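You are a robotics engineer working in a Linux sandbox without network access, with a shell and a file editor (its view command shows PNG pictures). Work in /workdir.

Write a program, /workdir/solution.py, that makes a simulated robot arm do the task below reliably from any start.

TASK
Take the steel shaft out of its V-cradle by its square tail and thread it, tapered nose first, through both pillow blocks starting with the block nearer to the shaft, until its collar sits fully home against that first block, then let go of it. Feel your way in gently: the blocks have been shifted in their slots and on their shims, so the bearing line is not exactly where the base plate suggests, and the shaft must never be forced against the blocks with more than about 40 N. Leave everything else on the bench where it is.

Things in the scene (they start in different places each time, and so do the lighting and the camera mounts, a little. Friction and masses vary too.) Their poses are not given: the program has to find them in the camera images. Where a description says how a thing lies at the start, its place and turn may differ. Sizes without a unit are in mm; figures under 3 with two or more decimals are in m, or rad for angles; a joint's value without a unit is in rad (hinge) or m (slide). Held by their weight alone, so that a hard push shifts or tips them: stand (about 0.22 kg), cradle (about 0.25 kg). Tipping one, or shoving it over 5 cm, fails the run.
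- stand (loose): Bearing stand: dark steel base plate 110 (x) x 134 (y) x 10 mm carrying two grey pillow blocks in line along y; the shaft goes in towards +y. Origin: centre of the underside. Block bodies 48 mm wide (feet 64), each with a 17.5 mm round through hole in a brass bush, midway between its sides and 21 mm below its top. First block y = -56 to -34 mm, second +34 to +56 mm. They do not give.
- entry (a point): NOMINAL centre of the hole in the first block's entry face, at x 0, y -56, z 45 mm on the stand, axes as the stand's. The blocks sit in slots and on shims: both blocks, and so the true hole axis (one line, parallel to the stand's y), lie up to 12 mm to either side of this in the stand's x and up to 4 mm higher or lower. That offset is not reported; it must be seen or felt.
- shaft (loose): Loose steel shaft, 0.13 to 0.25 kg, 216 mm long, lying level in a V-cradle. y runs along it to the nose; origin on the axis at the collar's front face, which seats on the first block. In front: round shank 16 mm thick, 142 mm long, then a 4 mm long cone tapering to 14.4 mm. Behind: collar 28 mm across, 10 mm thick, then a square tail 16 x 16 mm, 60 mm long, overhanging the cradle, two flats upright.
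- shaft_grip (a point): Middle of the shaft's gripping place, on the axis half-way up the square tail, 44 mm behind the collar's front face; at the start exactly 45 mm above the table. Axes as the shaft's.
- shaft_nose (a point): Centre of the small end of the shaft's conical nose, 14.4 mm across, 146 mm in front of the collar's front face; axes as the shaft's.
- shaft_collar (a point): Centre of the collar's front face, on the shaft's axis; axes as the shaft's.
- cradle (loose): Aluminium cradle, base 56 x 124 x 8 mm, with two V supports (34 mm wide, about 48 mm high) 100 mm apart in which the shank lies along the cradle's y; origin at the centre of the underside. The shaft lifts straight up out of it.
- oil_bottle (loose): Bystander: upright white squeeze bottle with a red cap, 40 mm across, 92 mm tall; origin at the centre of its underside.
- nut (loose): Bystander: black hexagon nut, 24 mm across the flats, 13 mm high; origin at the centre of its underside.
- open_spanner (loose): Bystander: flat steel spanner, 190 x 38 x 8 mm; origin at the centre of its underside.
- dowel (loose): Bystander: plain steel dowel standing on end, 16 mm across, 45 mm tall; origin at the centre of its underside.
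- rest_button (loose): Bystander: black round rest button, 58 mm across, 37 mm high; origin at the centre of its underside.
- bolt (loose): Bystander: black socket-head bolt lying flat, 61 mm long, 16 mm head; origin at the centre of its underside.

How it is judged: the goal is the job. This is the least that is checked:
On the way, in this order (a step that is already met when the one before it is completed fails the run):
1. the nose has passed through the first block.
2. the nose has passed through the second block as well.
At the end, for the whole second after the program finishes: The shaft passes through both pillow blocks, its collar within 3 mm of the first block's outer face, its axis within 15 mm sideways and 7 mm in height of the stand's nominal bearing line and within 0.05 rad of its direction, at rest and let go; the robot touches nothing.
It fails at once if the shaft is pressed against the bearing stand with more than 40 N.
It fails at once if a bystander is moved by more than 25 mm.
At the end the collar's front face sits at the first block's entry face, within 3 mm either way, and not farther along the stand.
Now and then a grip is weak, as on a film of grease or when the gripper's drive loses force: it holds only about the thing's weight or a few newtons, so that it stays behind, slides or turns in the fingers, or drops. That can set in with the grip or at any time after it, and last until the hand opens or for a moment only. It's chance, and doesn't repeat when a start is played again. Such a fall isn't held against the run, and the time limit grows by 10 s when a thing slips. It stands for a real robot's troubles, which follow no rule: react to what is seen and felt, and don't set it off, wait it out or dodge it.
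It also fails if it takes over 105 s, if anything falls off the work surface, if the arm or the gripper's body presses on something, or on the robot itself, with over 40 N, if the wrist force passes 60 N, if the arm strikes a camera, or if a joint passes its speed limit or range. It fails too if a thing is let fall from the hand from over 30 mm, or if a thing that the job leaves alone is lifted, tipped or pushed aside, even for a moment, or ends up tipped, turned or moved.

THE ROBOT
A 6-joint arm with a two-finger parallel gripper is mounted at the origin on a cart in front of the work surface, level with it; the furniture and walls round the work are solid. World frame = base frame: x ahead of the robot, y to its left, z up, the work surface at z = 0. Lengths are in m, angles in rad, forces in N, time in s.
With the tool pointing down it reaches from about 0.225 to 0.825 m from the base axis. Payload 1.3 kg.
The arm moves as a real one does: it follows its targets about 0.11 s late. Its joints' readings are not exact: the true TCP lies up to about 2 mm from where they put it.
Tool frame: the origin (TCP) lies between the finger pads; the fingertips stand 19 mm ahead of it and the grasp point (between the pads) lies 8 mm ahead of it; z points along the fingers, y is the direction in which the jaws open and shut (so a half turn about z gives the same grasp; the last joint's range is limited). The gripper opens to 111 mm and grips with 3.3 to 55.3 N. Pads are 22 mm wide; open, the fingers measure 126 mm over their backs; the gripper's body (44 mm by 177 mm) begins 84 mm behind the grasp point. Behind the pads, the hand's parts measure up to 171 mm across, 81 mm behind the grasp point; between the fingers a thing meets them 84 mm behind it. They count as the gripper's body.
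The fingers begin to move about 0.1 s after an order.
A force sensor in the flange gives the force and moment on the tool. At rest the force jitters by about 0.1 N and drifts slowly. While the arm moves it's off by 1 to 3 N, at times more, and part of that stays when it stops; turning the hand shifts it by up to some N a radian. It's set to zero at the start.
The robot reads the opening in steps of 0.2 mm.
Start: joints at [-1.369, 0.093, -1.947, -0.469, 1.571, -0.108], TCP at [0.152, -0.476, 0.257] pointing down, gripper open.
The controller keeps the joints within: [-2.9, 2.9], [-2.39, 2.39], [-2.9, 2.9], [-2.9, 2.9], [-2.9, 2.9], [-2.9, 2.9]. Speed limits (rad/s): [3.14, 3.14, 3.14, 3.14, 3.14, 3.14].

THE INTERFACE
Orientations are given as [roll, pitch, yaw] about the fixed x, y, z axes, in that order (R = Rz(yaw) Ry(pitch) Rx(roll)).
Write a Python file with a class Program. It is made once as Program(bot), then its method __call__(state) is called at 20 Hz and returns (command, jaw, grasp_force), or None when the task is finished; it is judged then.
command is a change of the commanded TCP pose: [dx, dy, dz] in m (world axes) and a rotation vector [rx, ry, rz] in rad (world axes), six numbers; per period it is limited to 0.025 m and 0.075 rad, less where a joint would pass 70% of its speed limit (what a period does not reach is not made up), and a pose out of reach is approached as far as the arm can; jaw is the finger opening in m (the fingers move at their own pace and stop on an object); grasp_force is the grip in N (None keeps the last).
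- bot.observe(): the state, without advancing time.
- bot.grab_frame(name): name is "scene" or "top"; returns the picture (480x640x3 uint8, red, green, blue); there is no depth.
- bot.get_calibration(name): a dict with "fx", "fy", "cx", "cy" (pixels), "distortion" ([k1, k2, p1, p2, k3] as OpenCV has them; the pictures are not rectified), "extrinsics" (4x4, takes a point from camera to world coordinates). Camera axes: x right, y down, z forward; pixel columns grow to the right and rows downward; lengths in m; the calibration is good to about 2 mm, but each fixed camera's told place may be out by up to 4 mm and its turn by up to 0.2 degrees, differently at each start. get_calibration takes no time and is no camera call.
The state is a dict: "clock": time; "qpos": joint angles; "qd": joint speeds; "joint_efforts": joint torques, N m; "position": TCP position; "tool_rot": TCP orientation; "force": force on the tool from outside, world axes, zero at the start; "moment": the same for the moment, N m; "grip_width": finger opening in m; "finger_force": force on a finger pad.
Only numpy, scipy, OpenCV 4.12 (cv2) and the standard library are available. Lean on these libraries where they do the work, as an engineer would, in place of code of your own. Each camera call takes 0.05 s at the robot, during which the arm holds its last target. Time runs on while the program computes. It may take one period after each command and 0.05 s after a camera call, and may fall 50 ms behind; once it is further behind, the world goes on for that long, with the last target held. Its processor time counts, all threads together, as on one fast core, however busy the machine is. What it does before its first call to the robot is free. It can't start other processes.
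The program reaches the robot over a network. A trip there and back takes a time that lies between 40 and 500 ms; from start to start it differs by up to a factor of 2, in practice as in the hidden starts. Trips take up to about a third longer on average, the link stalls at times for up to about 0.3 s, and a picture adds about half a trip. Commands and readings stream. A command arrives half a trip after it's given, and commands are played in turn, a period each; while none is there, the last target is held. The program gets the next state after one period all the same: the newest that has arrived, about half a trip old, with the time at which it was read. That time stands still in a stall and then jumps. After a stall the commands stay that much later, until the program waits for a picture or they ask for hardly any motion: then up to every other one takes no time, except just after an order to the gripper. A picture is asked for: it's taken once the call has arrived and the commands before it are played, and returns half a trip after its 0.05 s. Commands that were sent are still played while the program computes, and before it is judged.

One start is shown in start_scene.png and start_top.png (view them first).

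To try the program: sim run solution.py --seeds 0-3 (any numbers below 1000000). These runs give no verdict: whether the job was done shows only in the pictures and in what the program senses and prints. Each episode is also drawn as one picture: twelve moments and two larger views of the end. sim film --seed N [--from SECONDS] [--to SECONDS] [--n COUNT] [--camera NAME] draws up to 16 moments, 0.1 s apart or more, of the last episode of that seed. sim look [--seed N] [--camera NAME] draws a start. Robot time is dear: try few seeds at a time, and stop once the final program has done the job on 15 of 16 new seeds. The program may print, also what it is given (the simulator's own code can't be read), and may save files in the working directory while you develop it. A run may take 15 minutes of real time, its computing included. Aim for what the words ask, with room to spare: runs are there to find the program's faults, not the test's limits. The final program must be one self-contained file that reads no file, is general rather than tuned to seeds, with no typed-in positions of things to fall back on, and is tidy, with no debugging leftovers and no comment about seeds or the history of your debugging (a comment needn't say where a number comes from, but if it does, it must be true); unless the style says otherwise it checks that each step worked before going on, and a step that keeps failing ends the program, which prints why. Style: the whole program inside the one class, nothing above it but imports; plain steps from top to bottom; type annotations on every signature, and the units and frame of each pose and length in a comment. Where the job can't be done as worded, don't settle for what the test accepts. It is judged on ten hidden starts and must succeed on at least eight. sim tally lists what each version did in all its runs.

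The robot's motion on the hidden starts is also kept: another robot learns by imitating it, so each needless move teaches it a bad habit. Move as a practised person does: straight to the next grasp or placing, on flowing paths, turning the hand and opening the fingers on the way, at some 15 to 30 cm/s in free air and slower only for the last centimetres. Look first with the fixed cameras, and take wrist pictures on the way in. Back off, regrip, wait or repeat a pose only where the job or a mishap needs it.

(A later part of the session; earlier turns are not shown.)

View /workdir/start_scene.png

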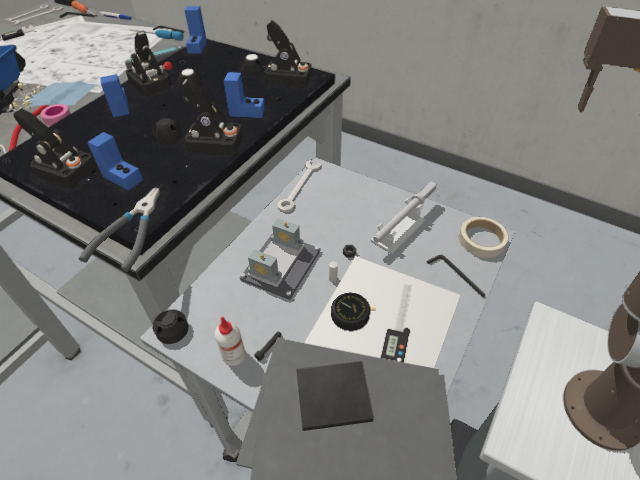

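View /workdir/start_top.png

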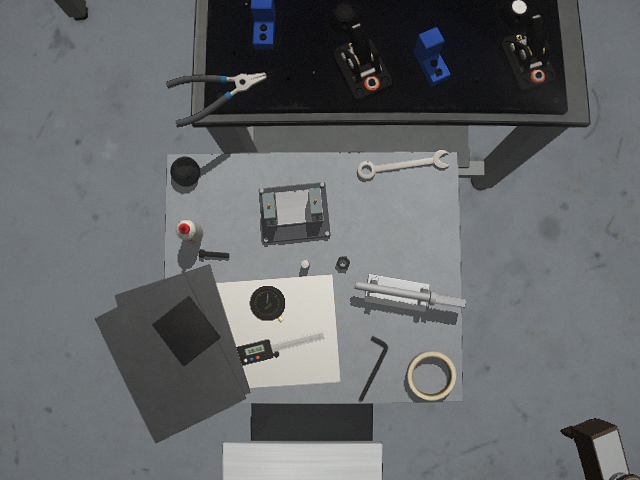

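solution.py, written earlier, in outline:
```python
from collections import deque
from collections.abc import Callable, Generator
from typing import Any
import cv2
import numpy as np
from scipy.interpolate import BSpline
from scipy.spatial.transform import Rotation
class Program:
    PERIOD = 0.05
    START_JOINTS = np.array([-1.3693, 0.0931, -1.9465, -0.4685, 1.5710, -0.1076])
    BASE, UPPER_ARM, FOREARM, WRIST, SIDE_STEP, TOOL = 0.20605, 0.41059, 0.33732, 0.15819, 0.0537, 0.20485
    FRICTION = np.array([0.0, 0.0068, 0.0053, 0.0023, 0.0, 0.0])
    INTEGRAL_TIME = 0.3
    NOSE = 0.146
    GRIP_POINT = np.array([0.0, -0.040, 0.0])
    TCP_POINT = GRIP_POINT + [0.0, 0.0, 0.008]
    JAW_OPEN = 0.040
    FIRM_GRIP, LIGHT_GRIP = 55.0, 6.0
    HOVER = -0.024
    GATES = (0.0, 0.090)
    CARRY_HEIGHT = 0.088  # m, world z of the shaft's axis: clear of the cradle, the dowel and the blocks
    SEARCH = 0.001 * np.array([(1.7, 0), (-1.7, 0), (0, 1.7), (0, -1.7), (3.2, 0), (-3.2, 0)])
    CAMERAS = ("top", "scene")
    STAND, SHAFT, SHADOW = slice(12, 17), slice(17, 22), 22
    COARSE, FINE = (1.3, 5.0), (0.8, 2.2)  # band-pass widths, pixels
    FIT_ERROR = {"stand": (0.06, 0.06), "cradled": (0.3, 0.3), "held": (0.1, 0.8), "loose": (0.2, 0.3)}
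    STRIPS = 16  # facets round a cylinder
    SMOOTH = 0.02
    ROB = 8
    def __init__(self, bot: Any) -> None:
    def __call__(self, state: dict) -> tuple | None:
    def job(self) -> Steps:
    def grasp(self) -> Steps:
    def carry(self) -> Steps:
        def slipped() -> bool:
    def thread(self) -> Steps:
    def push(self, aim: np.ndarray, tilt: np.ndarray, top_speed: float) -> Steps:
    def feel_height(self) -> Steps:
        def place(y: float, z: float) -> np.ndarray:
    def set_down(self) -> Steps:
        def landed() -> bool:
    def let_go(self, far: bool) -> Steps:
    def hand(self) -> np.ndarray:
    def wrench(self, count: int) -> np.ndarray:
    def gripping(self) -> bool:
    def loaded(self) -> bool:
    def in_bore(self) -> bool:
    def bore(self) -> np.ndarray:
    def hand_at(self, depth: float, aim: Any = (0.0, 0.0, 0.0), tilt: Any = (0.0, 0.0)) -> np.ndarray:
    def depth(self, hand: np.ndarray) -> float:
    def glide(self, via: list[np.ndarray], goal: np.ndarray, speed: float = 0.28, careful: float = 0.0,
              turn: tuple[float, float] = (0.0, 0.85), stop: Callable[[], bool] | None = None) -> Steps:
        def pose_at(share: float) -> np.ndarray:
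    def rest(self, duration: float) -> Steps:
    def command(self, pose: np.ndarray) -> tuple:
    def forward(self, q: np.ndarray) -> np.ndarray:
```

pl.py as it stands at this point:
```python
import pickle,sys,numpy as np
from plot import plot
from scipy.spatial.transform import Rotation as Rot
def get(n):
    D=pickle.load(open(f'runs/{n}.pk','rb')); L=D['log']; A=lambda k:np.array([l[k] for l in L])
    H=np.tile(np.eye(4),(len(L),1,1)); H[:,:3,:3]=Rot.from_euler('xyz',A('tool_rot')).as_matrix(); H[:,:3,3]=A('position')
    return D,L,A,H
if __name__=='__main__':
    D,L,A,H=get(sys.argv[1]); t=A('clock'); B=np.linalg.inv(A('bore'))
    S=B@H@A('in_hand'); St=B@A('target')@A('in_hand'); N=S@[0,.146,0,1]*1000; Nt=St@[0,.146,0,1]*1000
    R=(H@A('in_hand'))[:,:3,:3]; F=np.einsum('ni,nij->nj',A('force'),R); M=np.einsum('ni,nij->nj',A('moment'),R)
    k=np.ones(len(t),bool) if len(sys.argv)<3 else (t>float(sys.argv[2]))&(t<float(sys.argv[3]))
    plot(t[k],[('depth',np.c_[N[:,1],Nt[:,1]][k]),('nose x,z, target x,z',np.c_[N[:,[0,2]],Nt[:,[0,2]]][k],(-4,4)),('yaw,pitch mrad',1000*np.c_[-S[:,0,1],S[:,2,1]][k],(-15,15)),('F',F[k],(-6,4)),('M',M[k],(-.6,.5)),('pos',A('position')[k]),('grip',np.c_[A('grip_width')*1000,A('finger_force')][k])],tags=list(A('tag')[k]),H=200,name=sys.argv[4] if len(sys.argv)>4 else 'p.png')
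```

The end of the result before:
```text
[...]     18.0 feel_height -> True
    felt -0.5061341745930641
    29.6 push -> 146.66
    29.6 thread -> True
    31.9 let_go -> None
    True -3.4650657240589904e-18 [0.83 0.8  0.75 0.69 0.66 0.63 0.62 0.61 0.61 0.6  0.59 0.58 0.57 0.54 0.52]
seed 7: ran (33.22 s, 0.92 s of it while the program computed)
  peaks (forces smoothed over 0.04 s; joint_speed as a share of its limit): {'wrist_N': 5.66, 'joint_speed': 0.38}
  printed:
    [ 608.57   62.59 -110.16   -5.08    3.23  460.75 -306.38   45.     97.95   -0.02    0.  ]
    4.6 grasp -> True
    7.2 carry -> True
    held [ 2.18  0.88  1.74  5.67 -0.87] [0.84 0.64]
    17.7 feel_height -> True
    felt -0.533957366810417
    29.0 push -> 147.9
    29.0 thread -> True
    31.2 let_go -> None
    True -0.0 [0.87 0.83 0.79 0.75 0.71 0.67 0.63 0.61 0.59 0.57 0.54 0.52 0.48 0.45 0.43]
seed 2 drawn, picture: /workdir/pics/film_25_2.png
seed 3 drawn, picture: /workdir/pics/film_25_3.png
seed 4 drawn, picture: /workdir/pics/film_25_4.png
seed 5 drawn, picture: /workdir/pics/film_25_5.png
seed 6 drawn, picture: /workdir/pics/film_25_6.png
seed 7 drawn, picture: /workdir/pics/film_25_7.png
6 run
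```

```bash
cd /workdir; export OMP_NUM_THREADS=1 OPENBLAS_NUM_THREADS=1; cat > an10.py <<'E'
import pickle,sys,time
from solution import *
np.set_printoptions(precision=2,suppress=True,linewidth=220)
class B:
    def __init__(s,c): s.c=c
    def get_calibration(s,n): return s.c[n]
def cases(names):
    for n in names:
        D=pickle.load(open(f'runs/{n}.pk','rb')); c1=D['pics'][1]
        for k,c in enumerate(D['pics'][1:-1]):
            p=Program(B(D['cal'])); p.frames,p.state,p.in_hand,p.x,p.cov=c['frames'],c['state'],c1['in_hand'].copy(),np.r_[c1['x'],0][:23].copy(),c1['cov'].copy()
            if len(p.cov)<23: p.cov=np.pad(p.cov,(0,1)); p.cov[22,22]=1e-3
            p.look=lambda:None
            yield n,k,p
def coords(p,T):
    uv=p.project('top',(np.array([(x,y,0,1) for x in(-.035,.035) for y in(-.02,.165)])@T.T)[:,:3],p.x)
    a,b=np.floor(uv.min(0)).astype(int),np.ceil(uv.max(0)).astype(int)
    U=np.stack(np.meshgrid(np.arange(a[0],b[0]),np.arange(a[1],b[1])),-1).reshape(-1,2)
    G=np.array([(x,y,0,1) for x in np.linspace(-.04,.04,5) for y in np.linspace(-.03,.17,9)]); g=p.project('top',(G@T.T)[:,:3],p.x)
    f=lambda u:(lambda v:np.c_[np.ones(len(v)),v,v**2,v[:,0]*v[:,1],v**3,v**2*v[:,::-1]])((u-g.mean(0))/50)
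    xy=f(U)@np.linalg.lstsq(f(g),G[:,:2],rcond=None)[0]*1000
    return xy,p.frames['top'][U[:,1],U[:,0]].astype(float)
if __name__=='__main__':
    rows={}
    for n,k,p in cases(['c%d'%i for i in range(8)]):
        if k>2: continue
        T=p.hand()@p.in_hand; xy,I=coords(p,T)
        im=np.full((230,630,3),255,np.uint8); m=(xy[:,1]>70)&(xy[:,1]<135)
        for x in range(-24,25,8): cv2.line(im,(200+8*x,0),(200+8*x,230),(200,200,200))
        for (x,y),v in zip(xy[m],I[m].mean(1)):
            if abs(x)<25: cv2.circle(im,(int(200+8*x),int(260-v)),1,(int((y-70)*3.9),0,255-int((y-70)*3.9)),-1)
        X,Y=np.meshgrid(np.linspace(-.035,.035,70*1),np.linspace(-.03,.17,230),indexing='ij')
        r=cv2.remap(p.frames['top'],np.float32(p.project('top',(np.dstack([X,Y,0*X,1+0*X])@T.T)[...,:3],p.x)),None,cv2.INTER_CUBIC)
        im[60:130,400:]=r[...,::-1]; cv2.putText(im,f'{n} {k}',(5,15),0,.5,0); im[-1]=0
        rows.setdefault(n,[]).append(im)
    cv2.imwrite('m.png',np.vstack([np.hstack(rows['c0']+rows['c1']+[im*0])]+[np.hstack(rows['c%d'%i]) for i in range(2,8)]))
E
python3 an10.py
```

View /workdir/m.png

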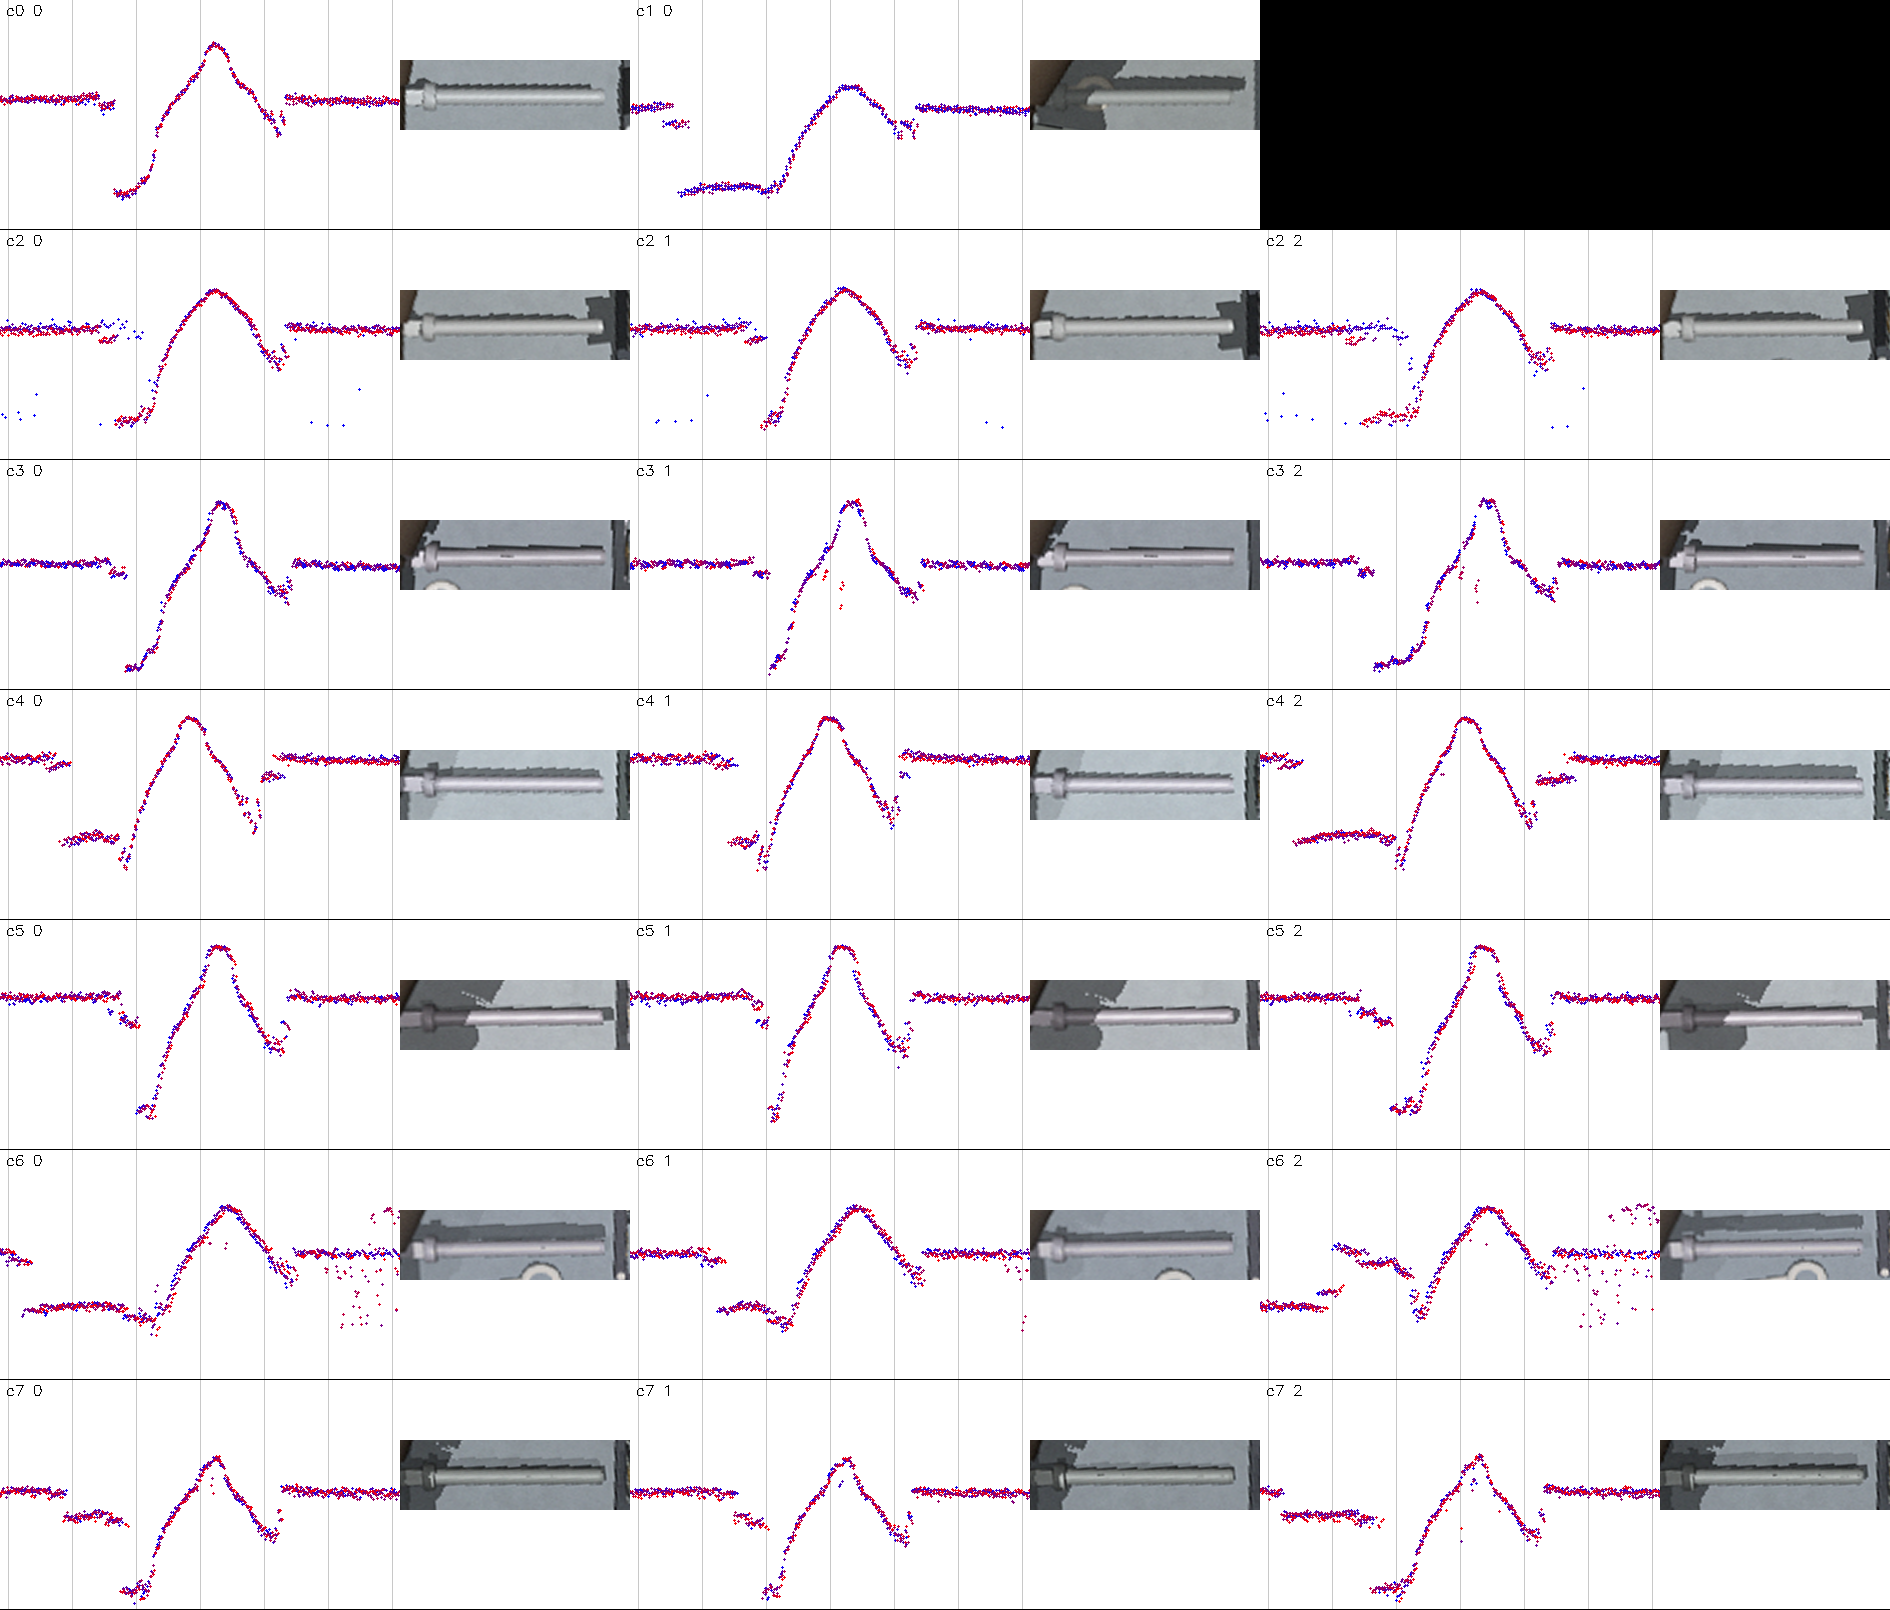

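```bash
cd /workdir; export OMP_NUM_THREADS=1 OPENBLAS_NUM_THREADS=1; cat > an11.py <<'E'
from an10 import *
C=np.arange(-9,9.01,.1)
def curve(u,I,mode):
    d=u[None]-C[:,None]
    sub=d[...,None]+np.array([-.48,.48])
    ins=np.clip((8-np.abs(sub))/.3+.5,0,1); cs=np.sqrt(np.clip(1-(sub/8)**2,0,1))
    bs=[ins,ins*sub/8,ins*cs,np.exp(-sub**2/(2*1.2**2)),np.exp(-sub**2/(2*2.4**2))]
    if mode=='in': w=np.clip((7.2-np.abs(d))/.5,0,1)
    else:
        bs+=[(1-ins)*(sub>0),(1-ins)*(sub<0)]
        lo,hi={'full':(-9.8,9.8),'right':(-6.5,10),'left':(-10,6.5)}[mode]
        w=np.clip((hi-d)/.5,0,1)*np.clip((d-lo)/.5,0,1)
    A=np.stack([b.mean(-1) for b in bs],-1); Aw=A*w[...,None]
    co=np.linalg.solve(Aw.transpose(0,2,1)@A+1e-5*np.eye(len(bs)),(Aw*I[:,None]).sum(1)[...,None])
    r=I-(A@co)[...,0]; mu=(w*I).sum(1)/w.sum(1)
    return np.log((w*r*r).sum(1)/(w*(I-mu[:,None])**2).sum(1))
def est(xy,I,mode):
    ys=np.arange(10,131,30)[:4]+15.; cur=[]
    for y in ys:
        m=(np.abs(xy[:,1]-y)<15)&(np.abs(xy[:,0])<20); cur.append(curve(xy[m,0],I[m],mode))
    n,s=np.meshgrid(np.arange(-9,9,.05),np.arange(-.03,.03,.001))
    cost=sum(np.interp(n+s*(y-146),C,c) for y,c in zip(ys,cur)); k=cost.argmin()
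    return n.flat[k],s.flat[k]*1000,cost.min()/4
if __name__=='__main__':
  for n,k,p in cases(['c%d'%i for i in range(8)]):
    T=p.hand()@p.in_hand; xy,I=coords(p,T); I=I.mean(1)
    o=[est(xy,I,m) for m in('in','right','full','left')]
    print(n,k,*[np.array(x) for x in o])
E
python3 an11.py; python3 - <<'E'
import sys; sys.path.insert(0,'/workdir')
from pl import *
np.set_printoptions(precision=2,suppress=True)
for i in range(2,8):
    D,L,A,H=get('c%d'%i); c=D['pics'][1]; k=[j for j,l in enumerate(L) if l['tag']=='push']
    G0=c['in_hand']; G=L[k[0]]['in_hand']; d=np.linalg.inv(G0)@G
    Nt=(np.linalg.inv(A('bore'))@A('target')@G0@[0,.146,0,1])[k]*1000
    print(i,'used nose offset',(d@[0,.146,0,1])[:3]*1000-[0,146,0],'yaw',d[0,1]*1000,'final target nose (raw)',Nt[-2,[0,2]])
E
```

```bash
cd /workdir; python3 pl.py c6 17 33 p.png;  python3 pl.py c3 16 50 p2.png
```

View /workdir/p.png

View /workdir/p2.png

```text
c0 0 [ 1.9  0.  -4.6] [-3.9   0.   -4.03] [ 2.   -3.   -4.24] [ 2.    0.   -5.34]
c1 0 [-7.25 -8.   -3.61] [-7.25 -9.   -4.19] [-7.3  -8.   -4.01] [ 1.85 -5.   -4.12]
c2 0 [ 1.05 -4.   -4.82] [-0.8  -7.   -4.61] [ 3.4  27.   -4.17] [ 3.05  8.   -4.9 ]
c2 1 [ 2.15 19.   -4.66] [-1.05 -8.   -4.46] [  1.85 -11.    -4.01] [  1.9  -11.    -4.88]
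c2 2 [ 1.9  -3.   -4.81] [ 0.45 -2.   -4.37] [ 3.6 22.  -4. ] [ 3.95 12.   -4.73]
c3 0 [ 2.35 -8.   -3.51] [ -3.1  -16.    -3.48] [  2.1  -10.    -3.68] [ 2.45 -7.   -4.21]
c3 1 [ 2.45 -5.   -3.49] [ 7.8  -8.   -3.13] [  2.25 -11.    -3.31] [  2.2  -10.    -3.72]
c3 2 [-2.75 -5.   -3.74] [ -3.9  -20.    -3.91] [ 3.1  -6.   -3.64] [ 3.05 -7.   -4.36]
c3 3 [ 2.85 -6.   -4.03] [ -3.15 -28.    -3.76] [ 3. -3. -4.] [ 3.05 -3.   -4.65]
c4 0 [-1.3   2.   -4.79] [-9.    0.   -4.44] [-1.65  3.   -3.94] [-1.5   2.   -4.84]
c4 1 [-0.05  4.   -4.74] [-1.85  4.   -3.47] [-0.55  3.   -3.87] [-0.35  3.   -4.65]
c4 2 [ 0.8   3.   -4.91] [-7.1   3.   -4.62] [-7.05  3.   -4.57] [ 0.6   3.   -4.74]
c5 0 [  1.8  -10.    -3.27] [  2.  -12.   -2.7] [  1.9  -13.    -3.02] [  1.9  -10.    -3.78]
c5 1 [ 1.05 -9.   -3.34] [ 1.3  -9.   -2.69] [ 1.55 -9.   -2.6 ] [ 1.75 -9.   -2.88]
c5 2 [ 2.5  -9.   -3.36] [-1.75  3.   -2.58] [ 3.25 11.   -2.84] [  2.5  -11.    -3.81]
c6 0 [  2.35 -16.    -3.56] [ -6.45 -18.    -4.09] [ -6.55 -18.    -4.06] [  1.55 -30.    -4.01]
c6 1 [ -6.1  -14.    -4.43] [ -6.15 -14.    -5.01] [  2.7  -13.    -4.15] [  2.75 -14.    -4.92]
c6 2 [ 2.65 -8.   -3.83] [ -5.15 -14.    -3.82] [ -5.15 -15.    -3.67] [  3.45 -12.    -3.94]
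c7 0 [ 1.25 -7.   -3.88] [-1.25 -6.   -3.67] [ 1.55 -6.   -3.76] [ 1.5 -5.  -4.7]
c7 1 [  1.1 -10.   -3.3] [-1.3  -8.   -3.37] [ 1.5  -9.   -3.18] [  1.5  -13.    -3.58]
c7 2 [ -1.45 -30.    -3.07] [-3.1   0.   -3.15] [ 0.05 -2.   -3.29] [ 1.65 -8.   -3.7 ]
2 used nose offset [ 0.52  0.5  -0.81] yaw -5.994025679326033 final target nose (raw) [-3.62  0.99]
3 used nose offset [-0.96  0.91 -1.  ] yaw -7.9795328344391265 final target nose (raw) [-1.5   0.81]
4 used nose offset [ 1.25 -0.01 -0.68] yaw 3.813855246809644 final target nose (raw) [-0.76  0.68]
5 used nose offset [-0.23  0.13 -0.19] yaw -7.857024660385991 final target nose (raw) [-0.85  0.16]
6 used nose offset [-0.05  0.59 -0.51] yaw -13.593160702624774 final target nose (raw) [0.03 0.51]
7 used nose offset [ 0.89  1.24 -0.52] yaw -5.682623027793949 final target nose (raw) [-0.08  0.51]
```

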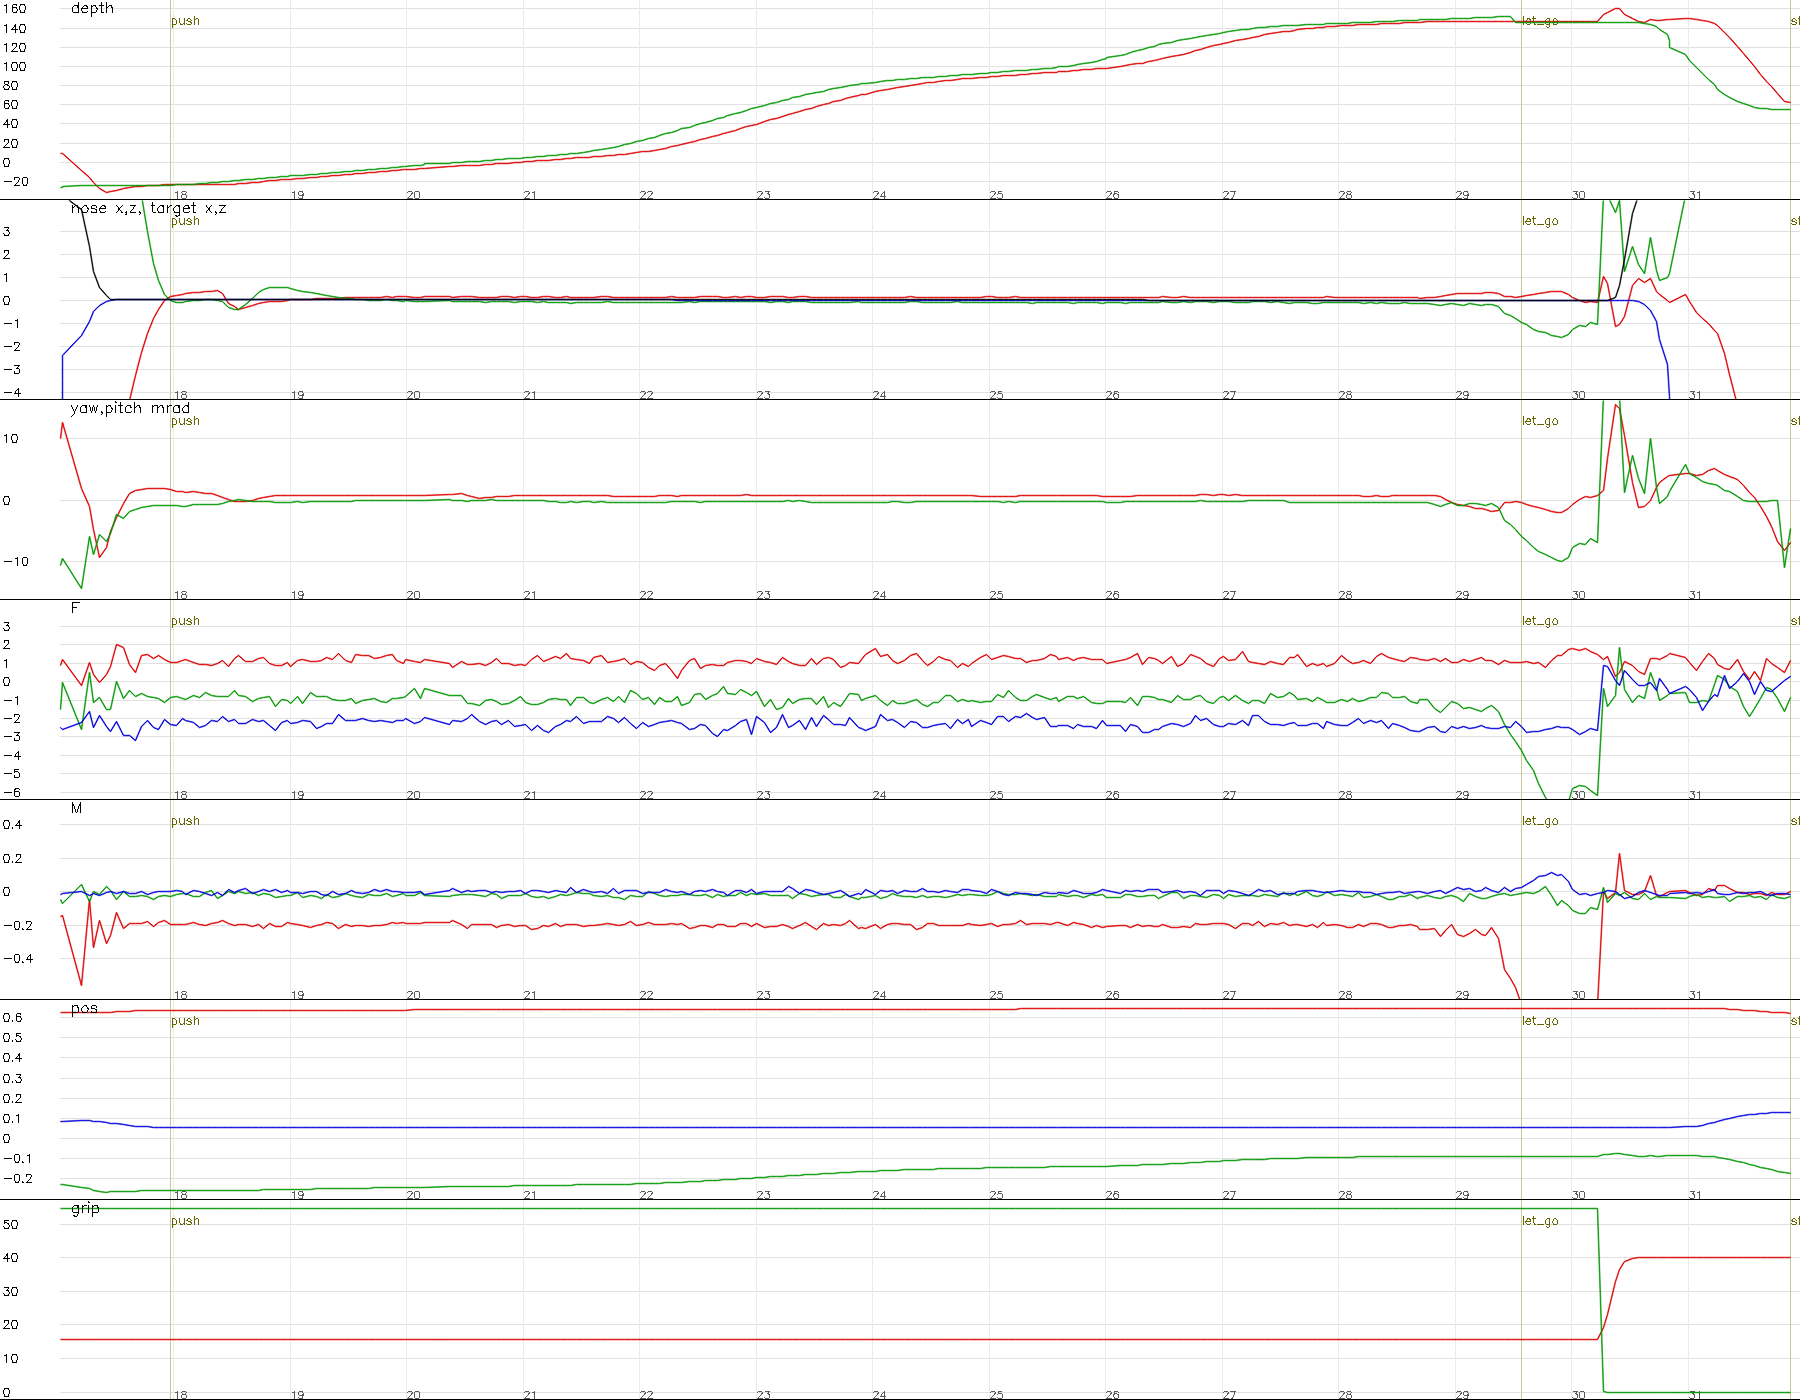

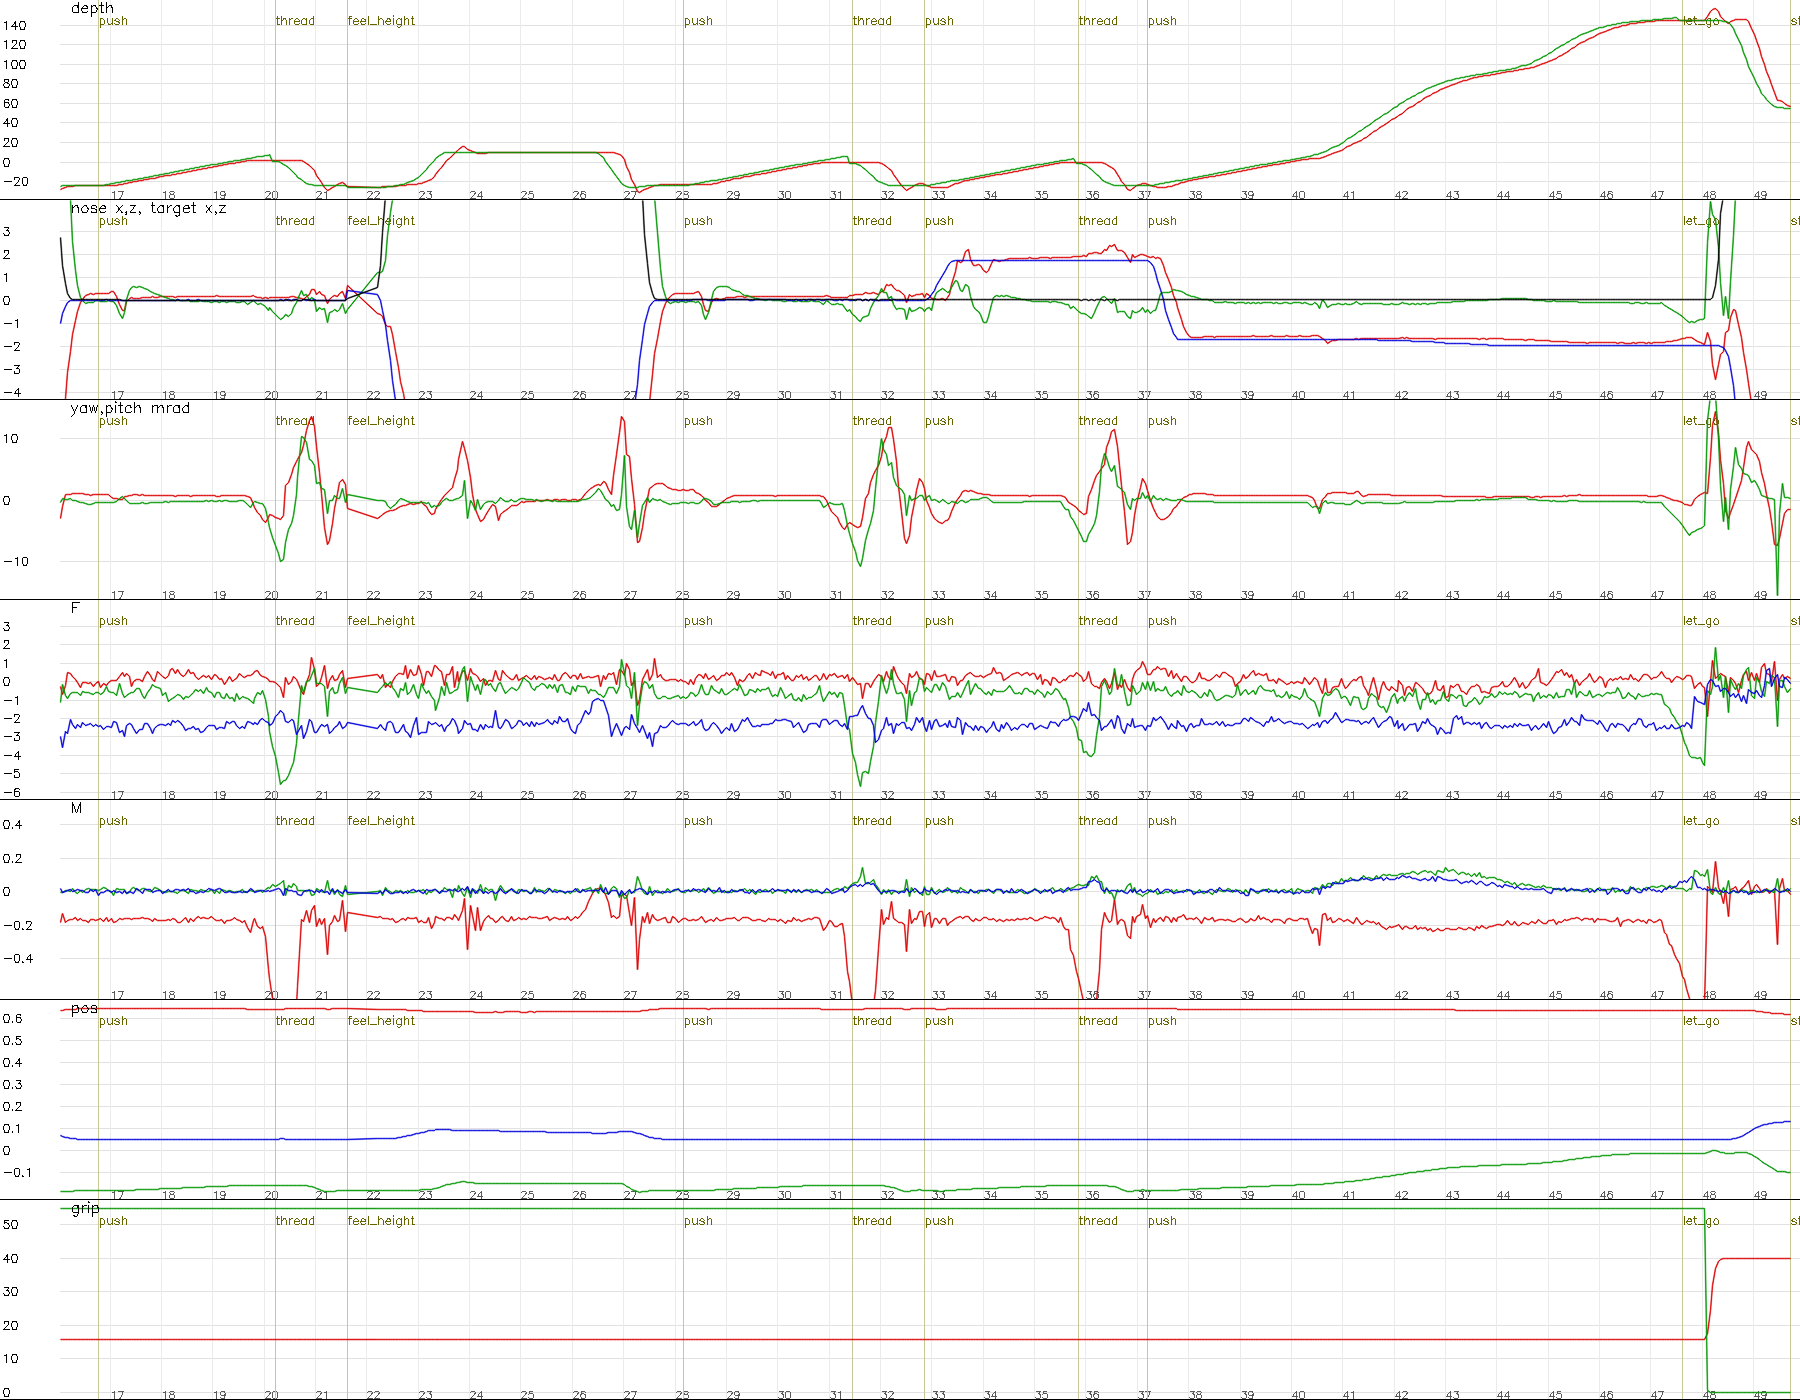

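```bash
cd /workdir; export OMP_NUM_THREADS=1 OPENBLAS_NUM_THREADS=1; cat > truth.py <<'E'
from pl import *
from an10 import *
def truth(n):
    D,L,A,H=get(n); c=D['pics'][1]; p=Program(B(D['cal'])); p.x=np.r_[c['x'],0][:23]; Bo=np.linalg.inv(p.bore())
    S=Bo@H@c['in_hand']; N=S@[0,.146,0,1]*1000; k=np.array([l['tag']=='push' for l in L])
    F=A('force')@p.bore()[:3,:3]; M=A('moment')@p.bore()[:3,:3]
    b=k&(N[:,1]<-5); M0=np.median(M[b],0); F0=np.median(F[b],0); o=[]
    for lo,hi in((-6,-2),(6,20),(40,70),(110,135)):
        m=k&(N[:,1]>lo)&(N[:,1]<hi)
        if m.any(): o.append('x%.2f z%.2f F[%.1f %.1f]'%(*np.median(N[m],0)[[0,2]],-(np.median(M[m,1])-M0[1])/.21,np.median(F[m,2])-F0[2]))
    return ' | '.join(o)+'  yaw %.1f'%(-1000*np.median(S[k,0,1]))
if __name__=='__main__':
    for n in sys.argv[1:]: print(n,truth(n))
E
python3 truth.py c{0..7}
```

```text
c0 x2.39 z1.19 F[-0.0 0.0]  yaw 0.8
c1 x0.78 z-0.00 F[0.0 0.1] | x0.05 z-0.12 F[-0.0 -0.2] | x0.21 z-0.24 F[-0.3 -0.3] | x-0.00 z-0.06 F[-0.1 -0.3]  yaw -7.5
c2 x-1.21 z0.73 F[-0.0 -0.1] | x-1.71 z0.57 F[-0.5 0.2] | x-1.65 z0.75 F[-0.9 0.2] | x-2.99 z1.16 F[-0.1 0.0]  yaw -5.5
c3 x0.97 z0.82 F[-0.0 0.1] | x-1.34 z0.71 F[-0.3 0.3] | x-1.29 z0.72 F[-0.5 0.1] | x-1.45 z0.79 F[-0.0 0.2]  yaw -5.2
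c4 x-1.42 z0.68 F[-0.0 -0.0] | x-0.84 z0.83 F[0.3 0.0] | x-1.36 z0.59 F[0.9 -0.0] | x-0.96 z0.64 F[0.0 -0.2]  yaw 4.6
c5 x-0.15 z0.10 F[0.1 0.1] | x-0.62 z-0.13 F[-0.3 0.3] | x-0.47 z-0.03 F[-1.2 -0.0] | x-1.23 z0.06 F[0.0 0.1]  yaw -7.4
c6 x-0.96 z0.43 F[-0.0 -0.0] | x-0.96 z0.39 F[0.0 -0.1] | x-0.94 z0.41 F[0.0 -0.2] | x-0.92 z0.41 F[0.0 -0.2]  yaw -13.3
c7 x-1.68 z0.35 F[0.0 0.2] | x-0.98 z0.49 F[0.3 -0.0] | x-1.45 z0.29 F[1.0 -0.1] | x-0.75 z0.31 F[0.0 0.1]  yaw -5.3
```

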